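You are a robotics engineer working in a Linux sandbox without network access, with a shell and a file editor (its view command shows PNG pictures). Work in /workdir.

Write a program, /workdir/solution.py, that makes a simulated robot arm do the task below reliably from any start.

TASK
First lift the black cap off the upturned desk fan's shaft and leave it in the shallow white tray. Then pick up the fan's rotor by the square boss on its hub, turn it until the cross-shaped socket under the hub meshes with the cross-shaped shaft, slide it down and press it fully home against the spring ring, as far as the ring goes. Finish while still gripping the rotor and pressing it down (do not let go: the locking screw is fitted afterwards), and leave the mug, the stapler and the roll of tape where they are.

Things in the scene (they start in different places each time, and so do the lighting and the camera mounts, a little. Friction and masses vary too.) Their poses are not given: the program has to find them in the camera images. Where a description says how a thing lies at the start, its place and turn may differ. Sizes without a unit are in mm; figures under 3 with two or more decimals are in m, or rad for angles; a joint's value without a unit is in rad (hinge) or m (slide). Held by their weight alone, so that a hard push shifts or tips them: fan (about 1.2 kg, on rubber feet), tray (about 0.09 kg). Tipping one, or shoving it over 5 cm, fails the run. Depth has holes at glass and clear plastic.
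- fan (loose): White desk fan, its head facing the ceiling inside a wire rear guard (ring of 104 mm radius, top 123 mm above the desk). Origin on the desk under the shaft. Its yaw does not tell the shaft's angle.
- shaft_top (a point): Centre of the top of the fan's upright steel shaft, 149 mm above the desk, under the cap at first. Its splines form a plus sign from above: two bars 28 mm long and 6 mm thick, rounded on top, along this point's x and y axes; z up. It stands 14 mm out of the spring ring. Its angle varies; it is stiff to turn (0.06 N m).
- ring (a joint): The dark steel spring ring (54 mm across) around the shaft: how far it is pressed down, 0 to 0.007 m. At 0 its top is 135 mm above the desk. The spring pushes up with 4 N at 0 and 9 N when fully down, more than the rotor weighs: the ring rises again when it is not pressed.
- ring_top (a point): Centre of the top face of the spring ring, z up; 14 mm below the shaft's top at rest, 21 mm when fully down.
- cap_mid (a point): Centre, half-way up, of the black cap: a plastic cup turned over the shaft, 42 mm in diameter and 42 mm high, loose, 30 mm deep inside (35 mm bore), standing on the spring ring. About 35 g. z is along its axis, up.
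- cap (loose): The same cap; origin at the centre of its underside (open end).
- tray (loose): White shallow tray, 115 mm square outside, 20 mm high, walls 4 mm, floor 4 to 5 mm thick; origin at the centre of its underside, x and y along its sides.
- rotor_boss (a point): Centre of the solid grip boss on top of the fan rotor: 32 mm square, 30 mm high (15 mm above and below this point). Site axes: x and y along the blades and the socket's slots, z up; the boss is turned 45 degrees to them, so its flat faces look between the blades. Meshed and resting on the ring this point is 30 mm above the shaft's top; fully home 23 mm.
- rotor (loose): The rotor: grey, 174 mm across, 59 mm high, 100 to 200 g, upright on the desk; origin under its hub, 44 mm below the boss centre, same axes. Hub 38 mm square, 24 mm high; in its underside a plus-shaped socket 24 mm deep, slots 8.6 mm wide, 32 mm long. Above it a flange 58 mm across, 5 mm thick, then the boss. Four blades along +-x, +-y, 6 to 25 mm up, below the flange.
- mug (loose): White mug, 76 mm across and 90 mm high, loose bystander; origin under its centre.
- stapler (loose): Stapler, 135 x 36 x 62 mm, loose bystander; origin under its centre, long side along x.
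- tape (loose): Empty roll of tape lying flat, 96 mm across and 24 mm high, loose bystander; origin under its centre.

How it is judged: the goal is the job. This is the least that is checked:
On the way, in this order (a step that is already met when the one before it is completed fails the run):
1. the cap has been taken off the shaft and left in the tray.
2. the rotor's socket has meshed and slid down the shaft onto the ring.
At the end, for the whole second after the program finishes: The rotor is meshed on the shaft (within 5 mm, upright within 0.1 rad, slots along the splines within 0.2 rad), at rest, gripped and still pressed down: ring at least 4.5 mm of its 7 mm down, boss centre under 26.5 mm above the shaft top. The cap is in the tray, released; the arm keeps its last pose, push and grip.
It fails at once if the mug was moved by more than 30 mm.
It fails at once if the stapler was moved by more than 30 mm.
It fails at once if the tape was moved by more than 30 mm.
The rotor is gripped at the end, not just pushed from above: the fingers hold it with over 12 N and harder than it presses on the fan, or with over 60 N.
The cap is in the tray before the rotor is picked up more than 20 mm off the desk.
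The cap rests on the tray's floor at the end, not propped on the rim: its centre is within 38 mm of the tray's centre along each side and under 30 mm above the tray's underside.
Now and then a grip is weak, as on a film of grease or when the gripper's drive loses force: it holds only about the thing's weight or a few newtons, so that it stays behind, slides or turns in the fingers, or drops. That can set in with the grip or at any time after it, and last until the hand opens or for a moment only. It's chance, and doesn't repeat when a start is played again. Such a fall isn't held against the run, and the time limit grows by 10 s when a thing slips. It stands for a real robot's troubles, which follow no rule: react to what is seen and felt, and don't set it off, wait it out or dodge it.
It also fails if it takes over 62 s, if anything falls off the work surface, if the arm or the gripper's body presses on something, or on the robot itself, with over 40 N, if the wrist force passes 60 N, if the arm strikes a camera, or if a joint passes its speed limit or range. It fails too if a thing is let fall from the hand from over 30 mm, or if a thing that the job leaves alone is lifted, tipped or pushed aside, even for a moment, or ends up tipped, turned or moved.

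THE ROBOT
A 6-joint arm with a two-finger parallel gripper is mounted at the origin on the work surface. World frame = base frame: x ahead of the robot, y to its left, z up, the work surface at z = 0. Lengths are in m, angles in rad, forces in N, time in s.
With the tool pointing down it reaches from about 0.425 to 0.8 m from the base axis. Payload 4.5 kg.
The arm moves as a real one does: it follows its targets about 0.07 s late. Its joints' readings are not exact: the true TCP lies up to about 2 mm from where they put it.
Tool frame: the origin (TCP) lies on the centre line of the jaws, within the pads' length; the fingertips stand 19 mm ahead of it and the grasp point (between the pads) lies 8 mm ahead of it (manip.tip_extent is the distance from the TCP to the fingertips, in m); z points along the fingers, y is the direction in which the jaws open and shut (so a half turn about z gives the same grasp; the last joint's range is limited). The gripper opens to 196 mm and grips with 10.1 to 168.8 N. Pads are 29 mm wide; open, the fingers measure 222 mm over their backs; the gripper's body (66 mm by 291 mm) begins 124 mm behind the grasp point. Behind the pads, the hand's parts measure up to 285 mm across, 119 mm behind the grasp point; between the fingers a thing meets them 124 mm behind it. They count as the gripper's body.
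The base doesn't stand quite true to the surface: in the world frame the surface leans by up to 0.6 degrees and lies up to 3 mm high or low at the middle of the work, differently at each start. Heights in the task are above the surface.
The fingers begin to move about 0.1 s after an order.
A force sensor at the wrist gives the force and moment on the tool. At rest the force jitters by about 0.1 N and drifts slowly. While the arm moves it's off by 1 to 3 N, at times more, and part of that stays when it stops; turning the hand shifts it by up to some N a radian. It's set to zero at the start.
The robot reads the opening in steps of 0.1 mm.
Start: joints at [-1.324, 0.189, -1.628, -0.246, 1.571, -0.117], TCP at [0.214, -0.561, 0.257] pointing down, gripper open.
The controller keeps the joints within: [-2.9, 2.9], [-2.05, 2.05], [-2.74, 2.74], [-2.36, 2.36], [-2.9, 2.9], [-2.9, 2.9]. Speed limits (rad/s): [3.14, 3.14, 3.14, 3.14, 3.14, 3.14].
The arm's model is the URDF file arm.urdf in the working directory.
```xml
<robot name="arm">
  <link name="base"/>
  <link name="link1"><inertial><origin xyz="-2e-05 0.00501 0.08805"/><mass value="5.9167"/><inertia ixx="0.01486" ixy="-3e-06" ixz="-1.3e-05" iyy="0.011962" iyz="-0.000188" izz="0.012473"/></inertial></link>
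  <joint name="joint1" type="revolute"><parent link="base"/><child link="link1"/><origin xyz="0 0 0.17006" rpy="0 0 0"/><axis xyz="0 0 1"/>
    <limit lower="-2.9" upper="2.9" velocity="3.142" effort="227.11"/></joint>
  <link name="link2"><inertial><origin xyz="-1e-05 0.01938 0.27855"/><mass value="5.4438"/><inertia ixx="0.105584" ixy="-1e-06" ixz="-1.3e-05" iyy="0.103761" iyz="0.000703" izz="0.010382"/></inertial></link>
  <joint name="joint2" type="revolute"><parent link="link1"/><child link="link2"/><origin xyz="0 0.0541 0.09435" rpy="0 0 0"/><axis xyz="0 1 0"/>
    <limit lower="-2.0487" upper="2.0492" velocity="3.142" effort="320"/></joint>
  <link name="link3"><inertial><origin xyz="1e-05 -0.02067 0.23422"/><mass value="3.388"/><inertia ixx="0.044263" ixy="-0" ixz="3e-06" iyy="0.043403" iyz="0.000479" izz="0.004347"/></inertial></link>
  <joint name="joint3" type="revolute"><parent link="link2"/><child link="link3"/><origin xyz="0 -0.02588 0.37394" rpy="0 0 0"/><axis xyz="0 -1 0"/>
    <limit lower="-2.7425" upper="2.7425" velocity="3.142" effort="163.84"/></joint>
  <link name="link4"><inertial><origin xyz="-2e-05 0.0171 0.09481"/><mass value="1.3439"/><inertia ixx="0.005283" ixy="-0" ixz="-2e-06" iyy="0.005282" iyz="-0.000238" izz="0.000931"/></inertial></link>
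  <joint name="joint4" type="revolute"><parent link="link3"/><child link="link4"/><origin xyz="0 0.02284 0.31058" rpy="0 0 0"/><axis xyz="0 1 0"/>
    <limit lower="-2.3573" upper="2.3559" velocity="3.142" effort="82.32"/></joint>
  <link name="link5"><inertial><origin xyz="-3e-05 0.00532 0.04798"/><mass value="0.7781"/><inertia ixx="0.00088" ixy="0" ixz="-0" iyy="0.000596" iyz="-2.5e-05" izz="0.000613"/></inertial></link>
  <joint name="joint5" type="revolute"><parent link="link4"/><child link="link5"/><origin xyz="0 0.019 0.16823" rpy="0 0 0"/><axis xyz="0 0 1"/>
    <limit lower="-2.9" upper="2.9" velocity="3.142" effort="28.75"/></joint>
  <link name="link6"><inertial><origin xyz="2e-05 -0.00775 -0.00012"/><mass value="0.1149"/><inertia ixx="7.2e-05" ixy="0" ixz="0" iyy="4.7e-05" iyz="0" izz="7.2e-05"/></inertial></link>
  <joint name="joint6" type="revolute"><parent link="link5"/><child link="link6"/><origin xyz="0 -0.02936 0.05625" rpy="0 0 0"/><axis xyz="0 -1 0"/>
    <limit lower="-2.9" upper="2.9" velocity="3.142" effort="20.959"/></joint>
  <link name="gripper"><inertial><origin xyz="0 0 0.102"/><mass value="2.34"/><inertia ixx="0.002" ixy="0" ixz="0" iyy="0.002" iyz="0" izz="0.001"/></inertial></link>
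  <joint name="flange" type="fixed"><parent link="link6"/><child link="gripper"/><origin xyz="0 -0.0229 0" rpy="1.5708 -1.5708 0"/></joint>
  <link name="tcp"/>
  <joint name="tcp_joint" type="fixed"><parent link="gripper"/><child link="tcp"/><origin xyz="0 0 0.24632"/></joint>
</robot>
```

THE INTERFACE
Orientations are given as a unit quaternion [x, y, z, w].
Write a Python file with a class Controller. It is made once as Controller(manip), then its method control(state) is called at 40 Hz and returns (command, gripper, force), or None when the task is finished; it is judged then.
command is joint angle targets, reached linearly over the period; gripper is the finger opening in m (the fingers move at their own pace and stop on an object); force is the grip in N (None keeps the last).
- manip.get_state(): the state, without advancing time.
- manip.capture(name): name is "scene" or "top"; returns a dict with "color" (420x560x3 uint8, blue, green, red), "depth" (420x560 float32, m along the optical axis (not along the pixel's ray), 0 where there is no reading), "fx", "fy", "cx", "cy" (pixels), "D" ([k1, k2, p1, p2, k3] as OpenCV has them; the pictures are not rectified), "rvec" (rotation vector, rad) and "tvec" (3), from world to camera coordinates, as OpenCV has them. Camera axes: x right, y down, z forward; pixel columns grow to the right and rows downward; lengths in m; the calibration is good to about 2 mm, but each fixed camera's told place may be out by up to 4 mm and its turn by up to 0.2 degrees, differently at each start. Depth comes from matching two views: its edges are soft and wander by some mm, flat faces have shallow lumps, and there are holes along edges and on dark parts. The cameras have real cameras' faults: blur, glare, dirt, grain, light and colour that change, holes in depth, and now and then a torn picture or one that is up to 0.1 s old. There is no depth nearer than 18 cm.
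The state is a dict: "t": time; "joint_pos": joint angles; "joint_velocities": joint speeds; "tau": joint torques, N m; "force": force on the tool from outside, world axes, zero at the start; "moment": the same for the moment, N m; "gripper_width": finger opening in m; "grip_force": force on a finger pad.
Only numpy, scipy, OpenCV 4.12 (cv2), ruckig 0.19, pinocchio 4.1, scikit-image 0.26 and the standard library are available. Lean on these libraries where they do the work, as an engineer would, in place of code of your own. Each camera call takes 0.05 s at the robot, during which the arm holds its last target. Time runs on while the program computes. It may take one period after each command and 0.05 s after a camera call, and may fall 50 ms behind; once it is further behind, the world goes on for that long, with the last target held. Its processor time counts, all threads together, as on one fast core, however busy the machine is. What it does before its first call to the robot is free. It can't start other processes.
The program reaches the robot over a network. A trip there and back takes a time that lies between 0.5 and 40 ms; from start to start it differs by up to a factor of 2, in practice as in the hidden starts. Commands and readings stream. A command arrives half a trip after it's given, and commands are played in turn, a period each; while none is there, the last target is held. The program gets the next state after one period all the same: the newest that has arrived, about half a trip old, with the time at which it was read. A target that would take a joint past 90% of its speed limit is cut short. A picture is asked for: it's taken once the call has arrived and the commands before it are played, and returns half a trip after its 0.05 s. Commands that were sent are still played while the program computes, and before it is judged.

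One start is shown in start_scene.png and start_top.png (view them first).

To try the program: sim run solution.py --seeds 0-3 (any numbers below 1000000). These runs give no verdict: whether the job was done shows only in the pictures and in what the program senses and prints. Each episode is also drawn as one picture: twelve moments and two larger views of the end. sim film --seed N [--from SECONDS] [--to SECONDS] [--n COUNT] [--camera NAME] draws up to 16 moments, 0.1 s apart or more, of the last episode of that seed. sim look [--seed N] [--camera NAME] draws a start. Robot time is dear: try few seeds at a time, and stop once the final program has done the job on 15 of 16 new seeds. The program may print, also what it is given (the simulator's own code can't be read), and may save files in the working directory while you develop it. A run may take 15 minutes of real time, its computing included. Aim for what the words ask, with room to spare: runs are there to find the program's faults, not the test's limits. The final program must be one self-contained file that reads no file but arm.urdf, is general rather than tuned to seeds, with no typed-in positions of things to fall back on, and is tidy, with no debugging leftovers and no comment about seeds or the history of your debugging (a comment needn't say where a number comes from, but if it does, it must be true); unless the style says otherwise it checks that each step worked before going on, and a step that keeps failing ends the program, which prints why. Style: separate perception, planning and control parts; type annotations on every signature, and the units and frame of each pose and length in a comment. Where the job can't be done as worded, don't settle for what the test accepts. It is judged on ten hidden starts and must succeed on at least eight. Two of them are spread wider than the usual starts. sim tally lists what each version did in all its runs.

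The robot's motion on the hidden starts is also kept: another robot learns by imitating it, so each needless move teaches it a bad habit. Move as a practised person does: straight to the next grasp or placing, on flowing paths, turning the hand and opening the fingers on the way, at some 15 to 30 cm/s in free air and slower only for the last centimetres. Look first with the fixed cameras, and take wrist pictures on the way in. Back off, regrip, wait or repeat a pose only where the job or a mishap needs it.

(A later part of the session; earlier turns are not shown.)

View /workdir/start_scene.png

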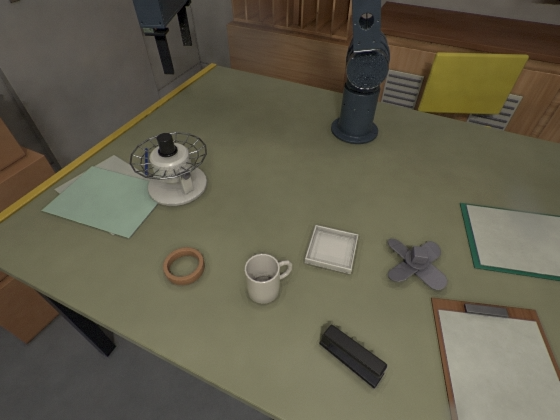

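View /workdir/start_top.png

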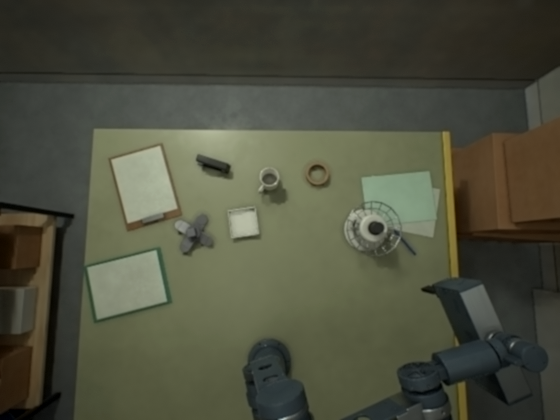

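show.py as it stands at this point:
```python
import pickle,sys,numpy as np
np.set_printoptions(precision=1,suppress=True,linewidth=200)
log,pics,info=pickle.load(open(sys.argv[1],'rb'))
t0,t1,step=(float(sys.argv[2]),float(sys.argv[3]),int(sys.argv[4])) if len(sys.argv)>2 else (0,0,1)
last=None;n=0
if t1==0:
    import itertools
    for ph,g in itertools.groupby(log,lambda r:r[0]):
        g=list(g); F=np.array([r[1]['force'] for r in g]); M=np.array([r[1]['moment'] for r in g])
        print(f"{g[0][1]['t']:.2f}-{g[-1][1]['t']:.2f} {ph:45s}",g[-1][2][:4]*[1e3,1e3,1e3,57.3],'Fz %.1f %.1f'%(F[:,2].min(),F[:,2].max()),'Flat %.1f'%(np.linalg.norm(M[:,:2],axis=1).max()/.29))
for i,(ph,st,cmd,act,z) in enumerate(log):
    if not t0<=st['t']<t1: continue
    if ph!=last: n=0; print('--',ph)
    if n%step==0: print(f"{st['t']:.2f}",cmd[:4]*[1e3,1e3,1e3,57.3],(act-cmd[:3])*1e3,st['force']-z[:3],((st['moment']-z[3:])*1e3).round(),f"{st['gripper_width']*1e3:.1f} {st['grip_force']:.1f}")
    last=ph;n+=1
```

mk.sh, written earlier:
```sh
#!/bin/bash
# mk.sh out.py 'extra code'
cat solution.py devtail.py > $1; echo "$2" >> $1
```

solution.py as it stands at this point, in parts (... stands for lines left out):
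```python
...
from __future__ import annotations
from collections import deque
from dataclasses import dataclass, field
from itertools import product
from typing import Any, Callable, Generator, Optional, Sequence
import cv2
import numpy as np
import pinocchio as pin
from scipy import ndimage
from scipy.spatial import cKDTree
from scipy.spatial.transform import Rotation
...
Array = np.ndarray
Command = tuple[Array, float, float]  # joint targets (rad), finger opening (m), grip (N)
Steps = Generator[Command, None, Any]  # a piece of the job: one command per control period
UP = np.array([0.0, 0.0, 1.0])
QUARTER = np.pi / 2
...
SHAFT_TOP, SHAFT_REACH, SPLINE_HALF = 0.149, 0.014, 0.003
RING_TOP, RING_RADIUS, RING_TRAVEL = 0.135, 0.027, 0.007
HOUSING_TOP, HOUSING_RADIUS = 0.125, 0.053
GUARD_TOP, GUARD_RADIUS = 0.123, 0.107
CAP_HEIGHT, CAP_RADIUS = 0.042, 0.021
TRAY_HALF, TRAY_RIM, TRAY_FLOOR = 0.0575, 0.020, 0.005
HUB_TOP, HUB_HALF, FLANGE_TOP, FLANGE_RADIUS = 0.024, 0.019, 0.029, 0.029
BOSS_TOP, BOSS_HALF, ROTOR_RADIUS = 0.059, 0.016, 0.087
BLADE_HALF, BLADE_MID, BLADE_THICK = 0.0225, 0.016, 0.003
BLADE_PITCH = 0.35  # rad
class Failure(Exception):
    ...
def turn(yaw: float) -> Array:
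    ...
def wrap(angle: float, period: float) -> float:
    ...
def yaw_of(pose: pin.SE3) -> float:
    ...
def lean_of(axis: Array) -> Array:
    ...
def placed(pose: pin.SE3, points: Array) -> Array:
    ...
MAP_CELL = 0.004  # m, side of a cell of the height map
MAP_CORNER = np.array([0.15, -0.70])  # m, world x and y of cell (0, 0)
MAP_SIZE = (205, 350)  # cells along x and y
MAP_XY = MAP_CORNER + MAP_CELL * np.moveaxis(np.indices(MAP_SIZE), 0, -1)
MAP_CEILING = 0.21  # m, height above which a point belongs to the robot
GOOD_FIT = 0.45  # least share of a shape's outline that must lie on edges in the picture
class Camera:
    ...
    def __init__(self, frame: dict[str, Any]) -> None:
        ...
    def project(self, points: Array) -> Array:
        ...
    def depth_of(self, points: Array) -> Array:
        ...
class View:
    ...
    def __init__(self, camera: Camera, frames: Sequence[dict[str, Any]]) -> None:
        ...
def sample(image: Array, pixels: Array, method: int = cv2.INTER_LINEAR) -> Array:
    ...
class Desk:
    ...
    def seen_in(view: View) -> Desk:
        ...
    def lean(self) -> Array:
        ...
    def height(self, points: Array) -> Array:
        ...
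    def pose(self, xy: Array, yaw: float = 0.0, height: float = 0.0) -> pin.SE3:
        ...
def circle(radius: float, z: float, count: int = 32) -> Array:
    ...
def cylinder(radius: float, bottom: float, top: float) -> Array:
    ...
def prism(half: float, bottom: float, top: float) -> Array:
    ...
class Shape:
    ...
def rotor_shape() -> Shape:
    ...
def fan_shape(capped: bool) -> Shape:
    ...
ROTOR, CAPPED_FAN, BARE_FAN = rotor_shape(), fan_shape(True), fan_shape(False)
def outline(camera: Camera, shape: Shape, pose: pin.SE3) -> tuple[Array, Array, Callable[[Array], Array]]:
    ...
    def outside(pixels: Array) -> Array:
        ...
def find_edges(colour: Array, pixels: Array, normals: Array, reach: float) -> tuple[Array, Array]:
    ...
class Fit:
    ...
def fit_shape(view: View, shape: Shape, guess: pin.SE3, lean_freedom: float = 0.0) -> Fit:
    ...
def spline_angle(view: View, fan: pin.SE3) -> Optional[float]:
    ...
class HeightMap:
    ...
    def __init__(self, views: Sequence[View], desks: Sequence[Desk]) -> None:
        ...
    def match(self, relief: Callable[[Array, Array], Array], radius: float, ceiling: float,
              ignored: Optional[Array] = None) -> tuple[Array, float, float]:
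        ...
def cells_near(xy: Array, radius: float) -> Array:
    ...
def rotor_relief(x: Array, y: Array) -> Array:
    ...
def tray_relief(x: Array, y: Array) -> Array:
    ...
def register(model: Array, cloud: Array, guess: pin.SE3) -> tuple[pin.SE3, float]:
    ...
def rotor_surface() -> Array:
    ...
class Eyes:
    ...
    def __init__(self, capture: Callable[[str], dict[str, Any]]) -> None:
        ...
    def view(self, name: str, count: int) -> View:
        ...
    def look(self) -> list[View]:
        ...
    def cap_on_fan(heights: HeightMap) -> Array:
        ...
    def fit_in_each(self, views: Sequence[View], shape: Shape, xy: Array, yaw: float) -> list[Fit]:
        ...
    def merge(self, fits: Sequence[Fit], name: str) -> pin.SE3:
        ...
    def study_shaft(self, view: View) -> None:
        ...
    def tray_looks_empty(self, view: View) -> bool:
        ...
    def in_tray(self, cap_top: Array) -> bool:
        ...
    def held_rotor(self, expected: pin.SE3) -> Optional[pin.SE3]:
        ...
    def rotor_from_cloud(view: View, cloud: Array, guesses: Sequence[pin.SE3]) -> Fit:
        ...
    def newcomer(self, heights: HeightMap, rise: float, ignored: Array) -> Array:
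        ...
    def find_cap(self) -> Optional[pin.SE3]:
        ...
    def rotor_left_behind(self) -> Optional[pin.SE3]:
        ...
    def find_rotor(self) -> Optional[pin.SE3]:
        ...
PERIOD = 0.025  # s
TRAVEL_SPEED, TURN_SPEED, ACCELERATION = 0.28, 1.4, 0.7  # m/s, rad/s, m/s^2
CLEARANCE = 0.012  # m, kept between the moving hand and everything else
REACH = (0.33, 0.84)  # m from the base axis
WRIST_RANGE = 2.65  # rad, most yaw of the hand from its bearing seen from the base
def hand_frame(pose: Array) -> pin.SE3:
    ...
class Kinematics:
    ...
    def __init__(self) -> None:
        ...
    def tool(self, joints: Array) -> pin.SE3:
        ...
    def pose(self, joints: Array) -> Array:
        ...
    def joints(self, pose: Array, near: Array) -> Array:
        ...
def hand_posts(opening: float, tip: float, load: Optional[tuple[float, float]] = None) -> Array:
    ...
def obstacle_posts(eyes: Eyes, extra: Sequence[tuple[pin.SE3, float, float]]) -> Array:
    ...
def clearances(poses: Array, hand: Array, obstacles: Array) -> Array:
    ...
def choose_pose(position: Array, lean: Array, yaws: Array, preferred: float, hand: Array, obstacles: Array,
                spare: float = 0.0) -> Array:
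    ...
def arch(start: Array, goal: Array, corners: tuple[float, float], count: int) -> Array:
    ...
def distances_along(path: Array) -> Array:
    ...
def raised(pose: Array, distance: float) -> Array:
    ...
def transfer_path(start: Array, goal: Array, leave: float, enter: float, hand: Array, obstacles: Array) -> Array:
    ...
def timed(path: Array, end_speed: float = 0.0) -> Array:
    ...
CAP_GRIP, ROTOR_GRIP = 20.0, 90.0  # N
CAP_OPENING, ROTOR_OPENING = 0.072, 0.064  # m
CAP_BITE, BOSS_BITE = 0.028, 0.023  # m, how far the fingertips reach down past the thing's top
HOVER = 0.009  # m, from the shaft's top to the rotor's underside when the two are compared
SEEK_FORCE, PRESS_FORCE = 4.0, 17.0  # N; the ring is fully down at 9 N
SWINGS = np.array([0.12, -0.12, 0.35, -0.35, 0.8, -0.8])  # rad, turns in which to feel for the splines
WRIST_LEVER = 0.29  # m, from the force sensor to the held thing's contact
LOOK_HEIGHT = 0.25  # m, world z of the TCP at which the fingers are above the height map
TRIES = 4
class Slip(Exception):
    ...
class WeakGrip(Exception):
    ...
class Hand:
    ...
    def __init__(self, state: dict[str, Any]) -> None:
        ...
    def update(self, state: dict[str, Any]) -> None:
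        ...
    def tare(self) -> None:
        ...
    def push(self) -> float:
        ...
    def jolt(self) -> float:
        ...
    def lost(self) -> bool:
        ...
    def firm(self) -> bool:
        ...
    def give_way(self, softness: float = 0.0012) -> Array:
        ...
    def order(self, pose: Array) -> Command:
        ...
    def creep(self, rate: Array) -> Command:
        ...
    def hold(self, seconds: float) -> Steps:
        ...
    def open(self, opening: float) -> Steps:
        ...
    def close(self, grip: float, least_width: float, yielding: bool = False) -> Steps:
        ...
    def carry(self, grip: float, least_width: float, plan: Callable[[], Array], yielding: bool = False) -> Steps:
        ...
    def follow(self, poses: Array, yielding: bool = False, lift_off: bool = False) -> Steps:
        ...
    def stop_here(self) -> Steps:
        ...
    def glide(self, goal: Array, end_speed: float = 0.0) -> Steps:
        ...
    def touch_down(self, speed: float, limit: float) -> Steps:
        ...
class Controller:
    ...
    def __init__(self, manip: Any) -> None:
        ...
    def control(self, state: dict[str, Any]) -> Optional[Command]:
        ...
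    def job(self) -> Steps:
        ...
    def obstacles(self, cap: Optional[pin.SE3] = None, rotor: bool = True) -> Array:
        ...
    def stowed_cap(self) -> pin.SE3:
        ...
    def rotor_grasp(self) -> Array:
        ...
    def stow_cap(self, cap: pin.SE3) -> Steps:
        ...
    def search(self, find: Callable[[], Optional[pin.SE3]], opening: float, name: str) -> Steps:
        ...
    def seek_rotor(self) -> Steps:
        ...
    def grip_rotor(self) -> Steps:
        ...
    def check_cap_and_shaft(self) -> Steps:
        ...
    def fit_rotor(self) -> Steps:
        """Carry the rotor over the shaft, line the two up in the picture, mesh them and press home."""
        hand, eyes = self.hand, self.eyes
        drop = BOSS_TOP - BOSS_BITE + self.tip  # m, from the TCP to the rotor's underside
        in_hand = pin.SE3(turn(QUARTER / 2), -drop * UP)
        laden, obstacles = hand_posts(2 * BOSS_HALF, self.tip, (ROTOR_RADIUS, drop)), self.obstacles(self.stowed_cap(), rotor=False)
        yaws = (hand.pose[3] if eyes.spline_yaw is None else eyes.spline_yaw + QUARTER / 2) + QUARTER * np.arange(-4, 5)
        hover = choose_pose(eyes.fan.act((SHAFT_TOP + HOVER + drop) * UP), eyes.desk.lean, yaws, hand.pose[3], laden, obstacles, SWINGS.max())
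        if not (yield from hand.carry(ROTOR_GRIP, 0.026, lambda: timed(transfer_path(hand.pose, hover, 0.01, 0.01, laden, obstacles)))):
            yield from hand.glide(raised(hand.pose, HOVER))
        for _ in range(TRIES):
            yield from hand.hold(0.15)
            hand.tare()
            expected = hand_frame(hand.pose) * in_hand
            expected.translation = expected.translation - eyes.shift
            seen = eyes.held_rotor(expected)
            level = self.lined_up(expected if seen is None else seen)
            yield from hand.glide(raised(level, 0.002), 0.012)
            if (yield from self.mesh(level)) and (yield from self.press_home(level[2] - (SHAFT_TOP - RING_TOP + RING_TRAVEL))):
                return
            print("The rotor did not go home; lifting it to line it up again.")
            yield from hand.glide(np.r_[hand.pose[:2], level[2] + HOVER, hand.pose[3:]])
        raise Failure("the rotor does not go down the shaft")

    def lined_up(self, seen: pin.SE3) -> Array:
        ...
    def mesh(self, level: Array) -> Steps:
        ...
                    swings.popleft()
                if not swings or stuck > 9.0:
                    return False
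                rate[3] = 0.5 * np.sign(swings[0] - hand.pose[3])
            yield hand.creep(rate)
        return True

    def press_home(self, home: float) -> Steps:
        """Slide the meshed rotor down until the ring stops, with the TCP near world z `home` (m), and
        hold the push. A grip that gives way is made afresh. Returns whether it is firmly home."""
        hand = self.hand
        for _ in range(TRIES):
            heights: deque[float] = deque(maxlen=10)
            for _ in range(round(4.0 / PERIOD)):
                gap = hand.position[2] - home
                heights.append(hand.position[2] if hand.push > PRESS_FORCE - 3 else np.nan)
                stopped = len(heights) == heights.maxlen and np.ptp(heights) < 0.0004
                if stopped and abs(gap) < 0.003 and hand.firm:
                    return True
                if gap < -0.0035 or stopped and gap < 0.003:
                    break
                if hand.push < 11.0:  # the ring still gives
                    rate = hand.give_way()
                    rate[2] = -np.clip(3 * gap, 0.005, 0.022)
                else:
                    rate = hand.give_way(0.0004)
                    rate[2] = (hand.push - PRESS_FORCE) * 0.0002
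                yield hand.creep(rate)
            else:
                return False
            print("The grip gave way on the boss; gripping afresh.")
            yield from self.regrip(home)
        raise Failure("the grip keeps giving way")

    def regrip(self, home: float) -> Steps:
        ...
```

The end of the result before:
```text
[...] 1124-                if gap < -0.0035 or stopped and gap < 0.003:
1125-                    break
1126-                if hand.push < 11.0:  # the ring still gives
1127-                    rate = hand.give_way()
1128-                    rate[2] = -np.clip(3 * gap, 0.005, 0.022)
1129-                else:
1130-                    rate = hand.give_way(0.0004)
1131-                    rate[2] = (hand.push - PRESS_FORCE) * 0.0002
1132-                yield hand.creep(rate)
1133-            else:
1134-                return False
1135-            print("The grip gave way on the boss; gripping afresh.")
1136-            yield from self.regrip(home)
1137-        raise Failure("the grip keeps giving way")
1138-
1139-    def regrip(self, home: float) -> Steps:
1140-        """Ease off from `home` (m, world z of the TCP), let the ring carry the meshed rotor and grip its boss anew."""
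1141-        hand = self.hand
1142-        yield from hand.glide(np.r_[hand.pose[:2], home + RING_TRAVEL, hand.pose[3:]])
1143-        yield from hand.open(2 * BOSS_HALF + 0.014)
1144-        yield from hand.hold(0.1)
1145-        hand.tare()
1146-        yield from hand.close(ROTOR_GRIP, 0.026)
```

```bash
cd /workdir; sed -i 's/if stopped and abs(gap) < 0.003 and hand.firm:/if stopped and -0.0035 < gap < 0.005 and hand.firm:/; s/or stopped and gap < 0.003:/or stopped and gap < 0.005:/' solution.py
cat >> devtail.py <<'E'
def drop(prefix,delay):
    def f(s,ph,st,r):
        z=s.fault_state.setdefault(prefix,{})
        if ph.startswith(prefix) and 't0' not in z: z['t0']=st['t']
        if 't0' in z and delay<st['t']-z['t0']<delay+.25: return r[0],.058 if 'cap' in prefix else .048,r[2]
        return r
    return f
def both(*fs):
    def f(s,ph,st,r):
        for g in fs: r=g(s,ph,st,r)
        return r
    return f
def skew(dx,dy,dyaw):
    old=_Base.lined_up; n=[0]
    def lu(s,seen):
        n[0]+=1
        return old(s,seen)+np.r_[dx,dy,0,dyaw,0,0]*(n[0]==1)
    _Base.lined_up=lu
def loose(s,ph,st,r):
    z=s.fault_state
    if 'regrip/open' in ph: z['done']=1
    if 'press_home' in ph and 'done' not in z: return r[0],.033,r[2]
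    return r
E
./mk.sh devA.py "FAULT=both(drop('stow_cap/carry/follow',0.9),drop('fit_rotor/carry/follow',1.2))"
./mk.sh devB.py "FAULT=loose; skew(0.002,-0.002,0.45)"
sim run devA.py --seeds 5-6; sim run devB.py --seeds 7-8
```

```text
seed 5: stopped at 29.69 s: the program stopped with an error, or used up its computing time (29.69 s, 1.4 s of it while the program computed)
  peaks (forces smoothed over 0.04 s; joint_speed as a share of its limit): {'wrist_N': 11.49, 'joint_speed': 0.35}
  printed:
    Traceback (most recent call last):
      File "/workdir/devA.py", line 1195, in control
        n=f'logs/{int(_tm.time()*10)%10**7}.pkl'; _pk.dump((s.log,s.pics,s.info),open(n,'wb')); print(n)
                                                  ~~~~~~~~^^^^^^^^^^^^^^^^^^^^^^^^^^^^^^^^^^^^
    OSError: [Errno 27] File too large
    The cap slipped; looking for it.
    The cap slipped; looking for it.
    Stopped: no cap is to be seen.
seed 6: stopped at 18.32 s: the program stopped with an error, or used up its computing time (18.32 s, 1.98 s of it while the program computed)
  peaks (forces smoothed over 0.04 s; joint_speed as a share of its limit): {'wrist_N': 2.81, 'joint_speed': 0.33}
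  printed:
    Traceback (most recent call last):
      File "/workdir/devA.py", line 1195, in control
        n=f'logs/{int(_tm.time()*10)%10**7}.pkl'; _pk.dump((s.log,s.pics,s.info),open(n,'wb')); print(n)
                                                  ~~~~~~~~^^^^^^^^^^^^^^^^^^^^^^^^^^^^^^^^^^^^
    OSError: [Errno 27] File too large
    The cap slipped; looking for it.
    Stopped: no cap is to be seen.
seed 5 drawn, picture: /workdir/pics/film_20_5.png
seed 6 drawn, picture: /workdir/pics/film_20_6.png
2 run
seed 7: ran (25.42 s, 0.62 s of it while the program computed)
  peaks (forces smoothed over 0.04 s; joint_speed as a share of its limit): {'wrist_N': 20.56, 'joint_speed': 0.44}
  printed:
    corr [  5.1  -2.8  -8.4 449.1  -0.   -0. ] lean [0.001 0.009]
    The grip gave way on the boss; gripping afresh.
    Done: the cap is in the tray and the rotor is held fully home.
    t_done 23.9 final-level [  0.7   4.6 -21.2 687.1] push 18.4 grip 90.0
    logs/2180985.pkl
seed 8: ran (30.87 s, 0.59 s of it while the program computed)
  peaks (forces smoothed over 0.04 s; joint_speed as a share of its limit): {'wrist_N': 22.17, 'joint_speed': 0.45}
  printed:
    The grip is weak; gripping afresh.
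    corr [ 2.000e-01 -3.100e+00 -7.700e+00  4.551e+02 -0.000e+00 -0.000e+00] lean [-0.004 -0.023]
    The grip gave way on the boss; gripping afresh.
    Done: the cap is in the tray and the rotor is held fully home.
    t_done 29.54 final-level [  -0.7    1.7  -21.3 -481.3] push 18.7 grip 90.0
    logs/2181173.pkl
seed 7 drawn, picture: /workdir/pics/film_22_7.png
seed 8 drawn, picture: /workdir/pics/film_22_8.png
2 run
```

View /workdir/pics/film_20_5.png

View /workdir/pics/film_20_6.png

```bash
cd /workdir; ls -la logs; python show.py logs/2180985.pkl;python show.py logs/2180985.pkl 14.5 24 6; python show.py logs/2181173.pkl
```

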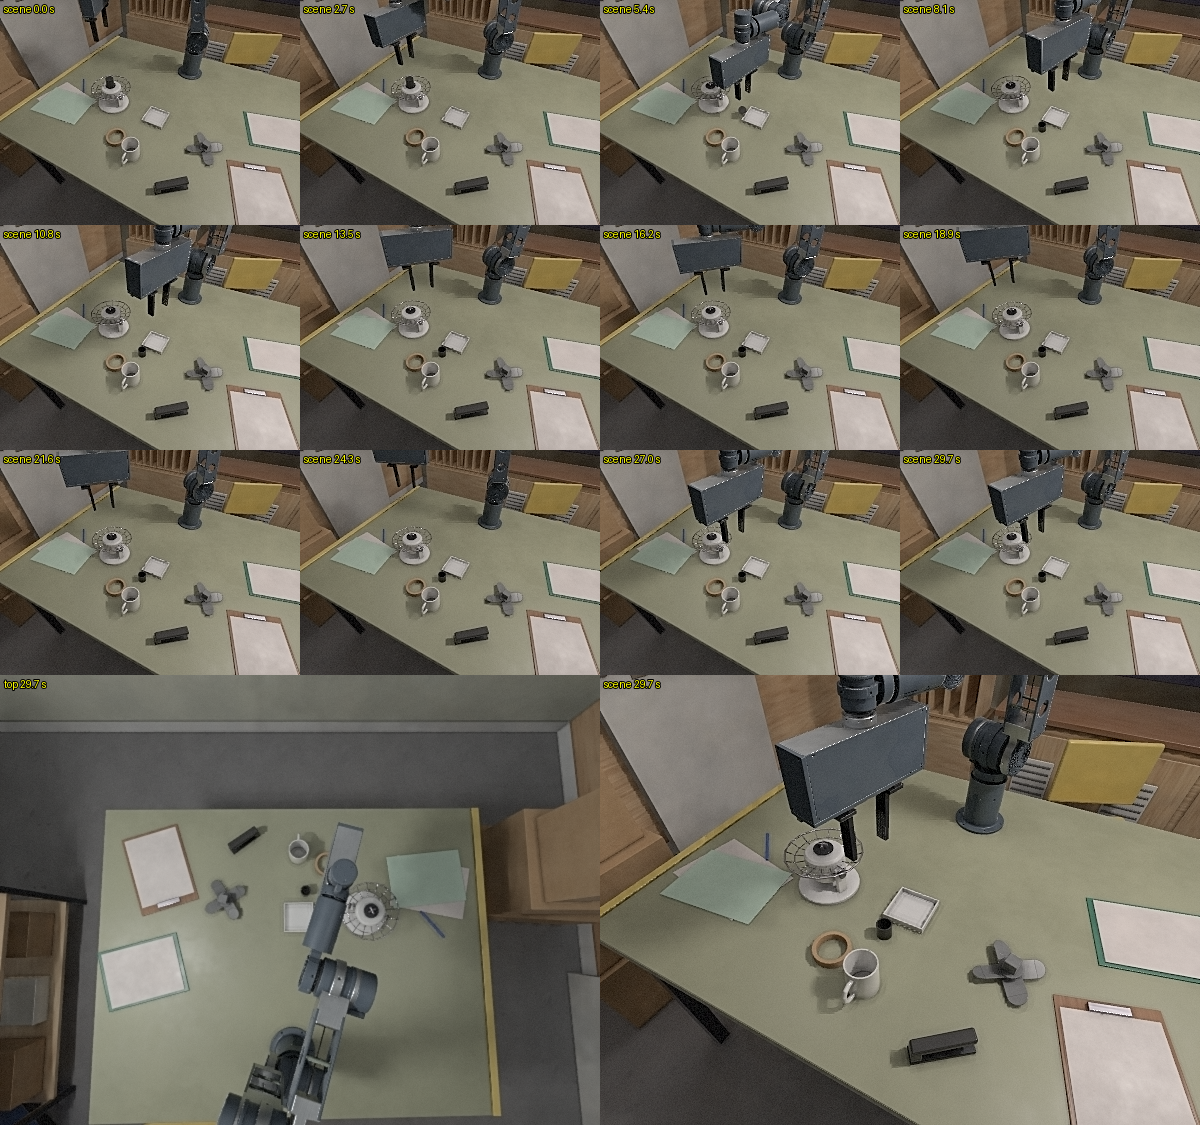

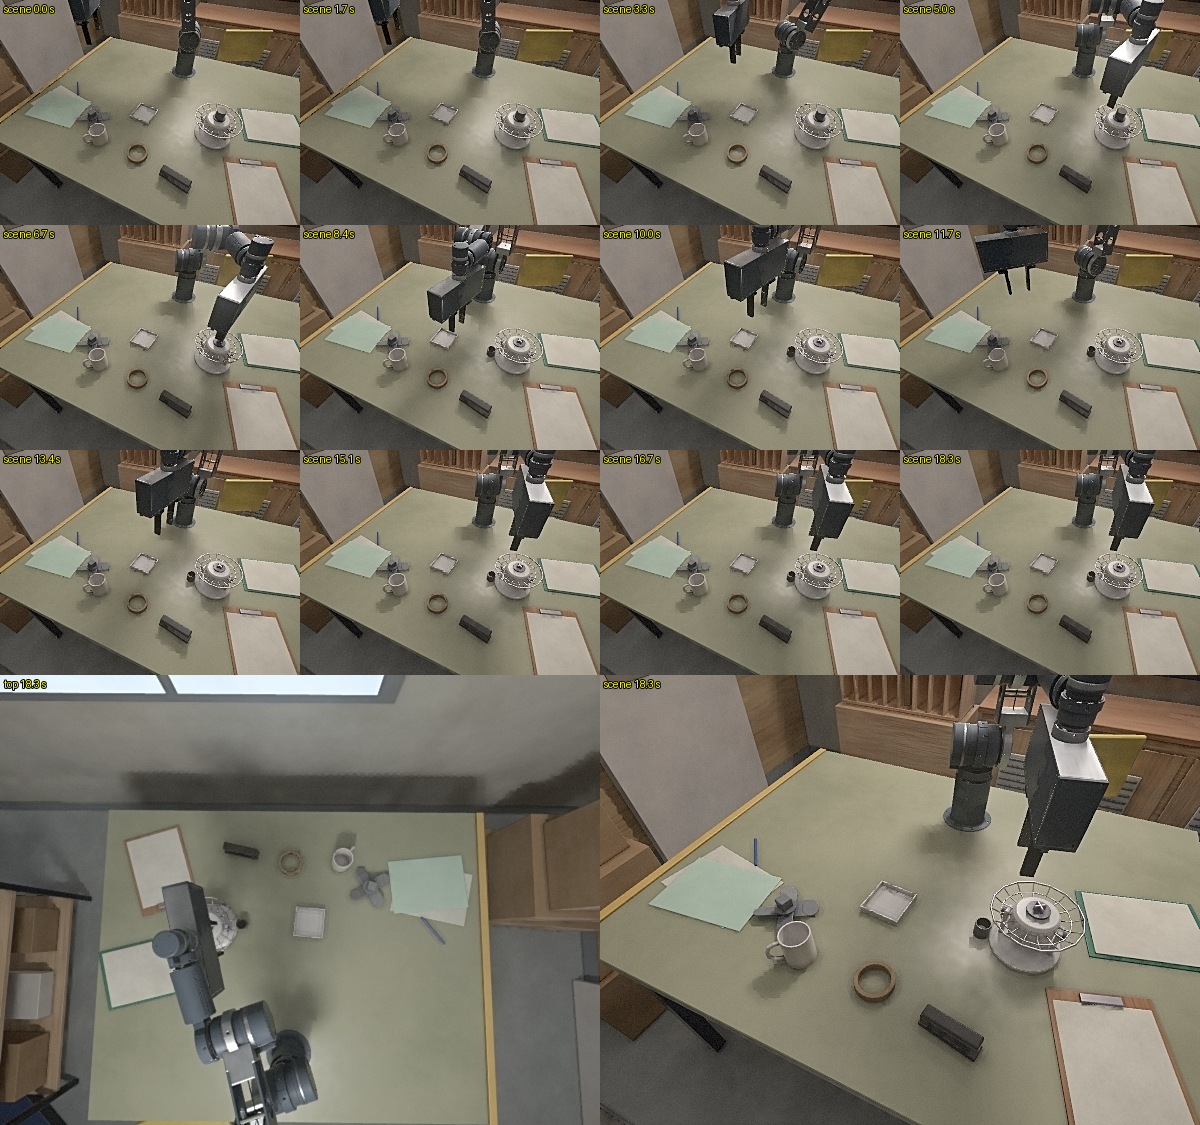

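```text
total 352460
drwxr-xr-x 2 agent agent     4096 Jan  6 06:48 .
drwxr-xr-x 5 agent agent     4096 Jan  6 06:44 ..
-rw-r--r-- 1 agent agent 21932479 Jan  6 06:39 2175767.pkl
-rw-r--r-- 1 agent agent 21990969 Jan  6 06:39 2175776.pkl
-rw-r--r-- 1 agent agent 21927363 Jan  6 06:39 2175815.pkl
-rw-r--r-- 1 agent agent 46754771 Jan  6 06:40 2176096.pkl
-rw-r--r-- 1 agent agent 67108864 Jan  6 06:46 2179767.pkl
-rw-r--r-- 1 agent agent 67108864 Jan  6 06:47 2180459.pkl
-rw-r--r-- 1 agent agent 21970912 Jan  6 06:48 2180985.pkl
-rw-r--r-- 1 agent agent 22106495 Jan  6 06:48 2181173.pkl
-rw-r--r-- 1 agent agent 34972974 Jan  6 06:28 r000.pkl
-rw-r--r-- 1 agent agent 35023813 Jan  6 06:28 r001.pkl
0.00-3.43 stow_cap/follow                               [ 408.4 -126.2  169.7 -113.5] Fz -2.8 3.2 Flat 0.9
3.46-3.48 stow_cap/hold                                 [ 408.4 -126.2  169.7 -113.5] Fz -0.5 -0.3 Flat 0.1
3.51-3.86 stow_cap/carry/close                          [ 408.4 -126.2  169.7 -113.5] Fz -0.1 0.8 Flat 0.9
3.88-5.76 stow_cap/carry/follow                         [ 605.8  -32.3   44.6 -113.5] Fz -3.3 2.8 Flat 1.1
5.78-6.18 stow_cap/touch_down                           [ 605.8  -32.3   38.3 -113.5] Fz -0.8 0.3 Flat 0.2
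6.21-6.26 stow_cap/touch_down/stop_here                 [ 605.8  -32.3   40.  -113.5] Fz 8.6 11.7 Flat 2.9
6.28-6.46 stow_cap/open                                 [ 605.8  -32.3   40.  -113.5] Fz 0.4 9.5 Flat 2.3
6.48-8.86 grip_rotor/follow                             [ 586.5  308.4   61.2 -113.5] Fz -2.2 2.9 Flat 1.1
8.88-8.88 grip_rotor                                    [ 586.5  308.4   61.2 -113.5] Fz -0.5 -0.5 Flat 0.1
8.91-9.34 fit_rotor/carry/close                         [ 586.5  308.4   61.2 -113.5] Fz -0.4 0.4 Flat 0.4
9.37-12.07 fit_rotor/carry/follow                        [ 408.2 -126.5  214.7  -68.9] Fz -4.5 2.2 Flat 1.1
12.09-12.22 fit_rotor/hold                                [ 408.2 -126.5  214.7  -68.9] Fz -1.7 -1.2 Flat 0.1
12.24-12.80 fit_rotor/glide/follow                        [ 412.6 -129.   209.2  -46.5] Fz -2.2 -0.7 Flat 0.2
12.82-19.88 fit_rotor/mesh                                [ 413.4 -124.5  199.7   -3.7] Fz -2.3 8.0 Flat 3.9
19.90-21.70 fit_rotor/press_home                          [ 413.4 -124.4  181.    -3.3] Fz -1.9 4.1 Flat 0.9
21.73-22.15 fit_rotor/press_home/regrip/glide/follow      [ 413.4 -124.4  192.4   -3.3] Fz -0.2 4.8 Flat 1.5
22.18-22.35 fit_rotor/press_home/regrip/open              [ 413.4 -124.4  192.4   -3.3] Fz -0.1 0.9 Flat 0.2
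22.38-22.45 fit_rotor/press_home/regrip/hold              [ 413.4 -124.4  192.4   -3.3] Fz -0.1 0.1 Flat 0.2
22.48-22.75 fit_rotor/press_home/regrip/close             [ 413.4 -124.4  192.4   -3.3] Fz -0.6 0.2 Flat 0.4
22.77-23.88 fit_rotor/press_home                          [ 412.1 -124.2  183.3   -3.8] Fz -0.3 19.5 Flat 7.8
23.90-23.90 all                                           [ 412.1 -124.2  183.3   -3.8] Fz 18.4 18.4 Flat 6.1
-- fit_rotor/mesh
14.50 [ 412.6 -128.6  205.9  -45.5] [-0.2 -0.1  0.2] [-0.5  0.3  1.7] [ 131. -106.  -11.] 31.6 90.0
14.65 [ 412.6 -128.6  205.3  -44.1] [-0.  -0.3  0.8] [-1.2  0.9  1.9] [152.  11.  19.] 31.6 90.0
14.80 [ 412.5 -128.5  205.3  -39.8] [ 0.3 -0.3  0.8] [-0.7  1.4  4.6] [182. -94. -11.] 31.6 90.0
14.95 [ 412.6 -128.5  205.5  -35.5] [ 0.3 -0.3  0.6] [-0.   0.5  5.3] [ 130. -151.  -10.] 31.6 90.0
15.10 [ 412.7 -128.4  205.8  -31.2] [ 0.3 -0.3  0.3] [0.2 1.  6.3] [ 112. -206.   -8.] 31.6 90.0
15.25 [ 412.8 -128.4  205.9  -26.9] [ 0.2 -0.2  0.2] [0.1 0.4 3.9] [  52. -162.   -7.] 31.6 90.0
15.40 [ 412.8 -128.4  206.   -25.5] [ 0.1 -0.2  0.2] [-0.4  1.   3.9] [  21. -153.   -1.] 31.6 90.0
15.55 [ 412.8 -128.4  205.9  -29.8] [ 0.  -0.1  0.3] [-2.1  0.4  4.5] [ 48. 190.  22.] 31.6 90.0
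15.70 [ 412.7 -128.4  205.9  -34.1] [ 0.1 -0.1  0.3] [-0.5  0.3  3.3] [ 22. 171.  10.] 31.6 90.0
15.85 [ 412.7 -128.4  205.7  -38.4] [ 0.2 -0.1  0.5] [-1.2  1.2  3.9] [  7. 173.  20.] 31.6 90.0
16.00 [ 412.6 -128.4  205.6  -42.7] [ 0.3 -0.1  0.6] [-2.3  1.4  3.7] [-23. 121.  20.] 31.6 90.0
16.15 [ 412.6 -128.4  205.5  -47. ] [ 0.3 -0.1  0.7] [-0.9  1.   3.7] [-74. 101.  17.] 31.6 90.0
16.30 [ 412.5 -128.4  205.2  -51.3] [ 0.3 -0.   0.8] [-1.   0.1  3.6] [-79. 119.  20.] 31.6 90.0
16.45 [ 412.5 -128.4  205.1  -55.6] [ 0.3 -0.   0.8] [-0.2 -0.   3.5] [ 45. 114.   3.] 31.6 90.0
16.60 [ 412.4 -128.4  204.8  -59.9] [0.1 0.1 0.7] [-0.7  0.5  1.7] [158.  41.  -7.] 31.6 90.0
16.75 [ 412.4 -128.3  204.1  -60.6] [-0.1  0.1  0.8] [-0.3  1.   0.2] [197.  61. -25.] 31.6 90.0
16.90 [ 412.3 -128.   203.7  -60. ] [ 0.1 -0.2  0.6] [-1.8  1.5  2.7] [586. 397. -39.] 31.6 90.0
17.05 [ 412.1 -127.5  203.3  -55.7] [ 0.1 -0.   0.2] [-1.6  3.7  2.2] [918. 394. -60.] 31.6 90.0
17.20 [ 412.  -127.2  203.2  -51.4] [ 0.3 -0.1  0.1] [-0.3  1.7  4.6] [449. 134. -49.] 31.6 90.0
17.35 [ 412.  -127.   203.2  -47.1] [ 0.3 -0.1  0. ] [0.6 1.4 3.7] [ 302. -281.  -62.] 31.6 90.0
17.50 [ 412.3 -126.8  202.8  -43.7] [ 0.2 -0.   0.4] [0.5 0.9 0.5] [ 261. -498.  -77.] 31.6 90.0
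17.65 [ 412.3 -126.7  202.6  -40.2] [ 0.3 -0.1  0.5] [-1.4  1.2  4.8] [330. 371. -75.] 31.6 90.0
17.80 [ 412.2 -126.4  202.8  -35.9] [ 0.6 -0.2  0.3] [-0.4  2.5  4.7] [540.  12. -61.] 31.6 90.0
17.95 [ 412.3 -126.2  202.8  -31.6] [ 0.5 -0.2  0.3] [1.2 2.1 5. ] [ 344. -330.  -55.] 31.6 90.0
18.10 [ 412.6 -126.1  203.1  -27.3] [ 0.3 -0.1  0. ] [1.2 1.5 3.8] [ 177. -568.  -66.] 31.6 90.0
18.25 [ 412.9 -126.   203.   -23. ] [0.1 0.  0.1] [1.9 0.9 3.4] [ 222. -569.  -66.] 31.6 90.0
18.40 [ 413.2 -125.8  203.   -18.7] [0.  0.1 0.1] [-0.2  1.7  5.1] [ 335. -238.  -67.] 31.6 90.0
18.55 [ 413.2 -125.6  203.2  -14.4] [ 0.2  0.  -0.1] [-1.5  1.8  4.5] [477.  16. -60.] 31.6 90.0
18.70 [ 413.2 -125.3  203.   -10.1] [ 0.2 -0.   0.1] [-1.3  2.4  3.6] [426. -93. -62.] 31.6 90.0
18.85 [ 413.2 -125.1  203.1   -5.8] [ 0.2 -0.  -0. ] [0.3 2.1 5.2] [468.  -3. -62.] 31.6 90.0
19.00 [ 413.2 -124.8  203.2   -1.5] [ 0.3 -0.1 -0.1] [-1.   1.6  3.9] [438.  58. -58.] 31.6 90.0
19.15 [ 413.2 -124.6  203.3    1.3] [ 0.3 -0.1 -0.3] [-0.1  1.2  4.7] [441.  64. -59.] 31.6 90.0
19.30 [ 413.2 -124.5  203.4   -3. ] [ 0.2 -0.  -0.5] [-0.  -0.1  2.9] [ -68. -285.   15.] 31.6 90.0
19.45 [ 413.4 -124.5  202.5   -3.7] [-0.3  0.1  0.2] [-1.4  0.2 -0.5] [-53. -65. -18.] 31.6 90.0
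19.60 [ 413.4 -124.5  201.5   -3.7] [-0.1  0.1  0.8] [-1.3  0.9 -0.3] [23. 23. 16.] 31.6 90.0
19.75 [ 413.4 -124.5  200.6   -3.7] [-0.1  0.   0.8] [-1.4  0.7 -0.1] [20. 24. 16.] 31.6 90.0
-- fit_rotor/press_home
19.90 [ 413.4 -124.5  199.2   -3.7] [-0.   0.   1.1] [-1.4  1.  -0.1] [24. 29. 17.] 31.6 90.0
20.05 [ 413.4 -124.5  195.9   -3.6] [ 0.1 -0.   2.6] [-1.3  0.8  1.5] [18. 50. 23.] 32.2 0.0
20.20 [ 413.4 -124.5  192.6   -3.6] [ 0.1 -0.1  2.7] [-1.1  1.6  1.9] [29. 34. 12.] 32.9 0.0
20.35 [ 413.4 -124.5  189.4   -3.6] [ 0.  -0.   2.5] [-1.7  1.1  1.3] [15. 33. 21.] 32.9 0.0
20.50 [ 413.4 -124.5  187.3   -3.6] [-0.  -0.   1.4] [-1.8  0.6  1.3] [26. 28. 19.] 32.9 0.0
20.65 [ 413.4 -124.5  186.3   -3.5] [-0.  -0.   0.7] [-1.4  0.7  1.6] [36. 21. 10.] 32.9 0.0
20.80 [ 413.4 -124.5  185.5   -3.5] [ 0.  -0.   0.6] [-1.1  0.9  2. ] [29. 31. 21.] 32.9 0.0
20.95 [ 413.4 -124.5  184.8   -3.5] [ 0.  -0.   0.6] [-1.3  0.7  1.8] [28. 34.  5.] 32.9 0.0
21.10 [ 413.4 -124.5  184.    -3.4] [ 0.  -0.   0.6] [-1.8  0.7  1.7] [18. 38. 14.] 32.9 0.0
21.25 [ 413.3 -124.5  183.3   -3.4] [ 0.2 -0.1  0.8] [-1.9  0.8  4.2] [146. 146.  16.] 33.1 1.1
21.40 [ 413.3 -124.4  182.5   -3.3] [ 0.3 -0.2  0.9] [-1.5  0.6  4.4] [82.  3. -2.] 32.9 1.4
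21.55 [ 413.3 -124.4  181.8   -3.3] [ 0.2 -0.2  0.9] [-1.1  0.6  4.6] [  36. -106.    1.] 32.9 1.6
21.70 [ 413.4 -124.4  181.    -3.3] [ 0.2 -0.1  0.9] [-0.8  0.1  5.5] [  39. -170.    6.] 32.9 1.9
-- fit_rotor/press_home/regrip/glide/follow
21.73 [ 413.4 -124.4  181.1   -3.3] [ 0.2 -0.1  0.7] [-0.7  0.   5.3] [  44. -171.   -9.] 32.9 1.9
21.88 [ 413.4 -124.4  185.7   -3.3] [ 0.1 -0.1 -4.3] [-0.1  0.2  5.2] [ -15. -285.    8.] 32.9 2.1
22.02 [ 413.4 -124.4  191.4   -3.3] [-0.7  0.3 -5.6] [-1.8  1.2  1.7] [65. 40. 15.] 32.9 0.0
-- fit_rotor/press_home/regrip/open
22.18 [ 413.4 -124.4  192.4   -3.3] [-0.4  0.1 -1.2] [-1.5  0.9  1.6] [12. 35. 13.] 32.9 0.0
22.32 [ 413.4 -124.4  192.4   -3.3] [-0.2  0.1 -0.4] [-1.6  0.7  1.2] [33. 35. 22.] 34.6 0.0
-- fit_rotor/press_home/regrip/hold
22.38 [ 413.4 -124.4  192.4   -3.3] [-0.2  0.1 -0.4] [-1.6  0.8  1.4] [31. 39. 16.] 41.1 0.0
-- fit_rotor/press_home/regrip/close
22.48 [ 413.4 -124.4  192.4   -3.3] [-0.2  0.1 -0.3] [-0.2 -0.   0.1] [ 1. -3. -2.] 45.4 0.0
22.62 [ 413.4 -124.4  192.4   -3.3] [-0.1  0.  -0.1] [-0.2  0.2  0. ] [-1. -2.  3.] 44.4 0.0
-- fit_rotor/press_home
22.77 [ 413.4 -124.4  191.9   -3.3] [-0.   0.   0.5] [ 0.   0.3 -0.2] [40. 47. 10.] 31.6 90.0
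22.93 [ 413.3 -124.4  188.7   -3.3] [ 0.4 -0.2  3.5] [-1.2  0.2  3.2] [ 46. 395.  -7.] 31.6 90.0
23.07 [ 413.  -124.4  186.3   -3.6] [ 0.8 -0.3  3. ] [-1.1 -0.3  4.6] [-144.  285.  -27.] 31.6 90.0
23.23 [ 413.  -124.5  185.2   -3.6] [ 0.8 -0.1  2. ] [ 0.3 -0.2  6.1] [-159.   -5.    7.] 31.6 90.0
23.38 [ 412.9 -124.5  184.4   -3.5] [ 0.8 -0.1  1.7] [-0.6 -0.2  6.3] [ 22. 179.   7.] 31.6 90.0
23.52 [ 412.9 -124.5  183.7   -3.5] [ 0.9 -0.1  1.8] [-0.6 -0.   6.5] [ 66. 193.  15.] 31.6 90.0
23.68 [ 412.6 -124.4  183.2   -3.5] [ 1.3 -0.3  1.9] [-4.2  1.7 14.7] [ 695. 1460.  -12.] 31.6 90.0
23.82 [ 412.3 -124.2  183.3   -3.8] [ 1.8 -0.5  1.9] [-5.9  2.8 19.3] [ 968. 1983.  -10.] 31.6 90.0
-- all
23.90 [ 412.1 -124.2  183.3   -3.8] [ 1.9 -0.6  1.9] [-4.4  1.7 18.4] [ 690. 1597.   28.] 31.6 90.0
0.00-5.07 stow_cap/follow                               [500.  274.3 168.5 -81.3] Fz -3.1 2.1 Flat 1.1
5.09-5.12 stow_cap/hold                                 [500.  274.3 168.5 -81.3] Fz -0.2 0.1 Flat 0.1
5.14-5.49 stow_cap/carry/close                          [499.9 274.3 168.5 -81.3] Fz -0.1 1.3 Flat 1.6
5.52-5.74 stow_cap/carry/follow                         [499.7 274.4 174.6 -81.3] Fz -2.5 1.6 Flat 1.5
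5.77-6.09 stow_cap/carry/glide/follow                   [499.9 274.3 168.5 -81.3] Fz -0.9 6.3 Flat 6.0
6.12-6.29 stow_cap/carry/open                           [499.9 274.3 168.5 -81.3] Fz 0.0 7.5 Flat 6.8
6.32-6.59 stow_cap/carry/close                          [499.8 274.3 168.5 -81.3] Fz -0.4 1.8 Flat 1.9
6.62-8.97 stow_cap/carry/follow                         [ 502.1 -107.9   42.1  -81.3] Fz -3.2 3.5 Flat 1.8
8.99-9.39 stow_cap/touch_down                           [ 502.1 -107.9   35.8  -81.3] Fz -1.2 0.2 Flat 0.1
9.42-9.47 stow_cap/touch_down/stop_here                 [ 502.1 -107.9   37.4  -81.3] Fz 7.9 10.4 Flat 2.1
9.49-9.67 stow_cap/open                                 [ 502.1 -107.9   37.4  -81.3] Fz -0.4 8.9 Flat 1.5
9.69-11.62 grip_rotor/follow                             [ 588.8 -299.    56.2  -81.3] Fz -2.4 3.1 Flat 1.1
11.64-11.64 grip_rotor                                    [ 588.8 -299.    56.2  -81.3] Fz -0.7 -0.7 Flat 0.1
11.67-12.11 fit_rotor/carry/close                         [ 588.8 -299.    56.2  -81.3] Fz -0.6 0.4 Flat 0.4
12.13-15.21 fit_rotor/carry/follow                        [500.1 274.4 213.5 -51.2] Fz -4.5 2.0 Flat 1.3
15.23-15.36 fit_rotor/hold                                [500.1 274.4 213.5 -51.2] Fz -1.7 -1.3 Flat 0.1
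15.38-15.94 fit_rotor/glide/follow                        [500.3 271.7 208.5 -28.5] Fz -2.7 -0.9 Flat 0.2
15.97-25.52 fit_rotor/mesh                                [499.2 272.5 199.2 -52.3] Fz -3.7 7.2 Flat 2.2
25.54-27.34 fit_rotor/press_home                          [499.1 272.5 180.4 -52.3] Fz -1.8 4.0 Flat 1.2
27.37-27.79 fit_rotor/press_home/regrip/glide/follow      [499.1 272.5 191.8 -52.3] Fz -0.3 4.6 Flat 1.5
27.82-27.99 fit_rotor/press_home/regrip/open              [499.1 272.5 191.8 -52.3] Fz -0.0 0.9 Flat 0.1
28.02-28.09 fit_rotor/press_home/regrip/hold              [499.1 272.5 191.8 -52.3] Fz -0.0 0.1 Flat 0.1
28.12-28.39 fit_rotor/press_home/regrip/close             [499.1 272.5 191.8 -52.3] Fz -0.8 0.2 Flat 1.9
28.42-29.52 fit_rotor/press_home                          [497.7 272.1 182.6 -52.7] Fz -1.4 21.0 Flat 9.4
29.54-29.54 all                                           [497.7 272.1 182.6 -52.7] Fz 18.7 18.7 Flat 6.1
```

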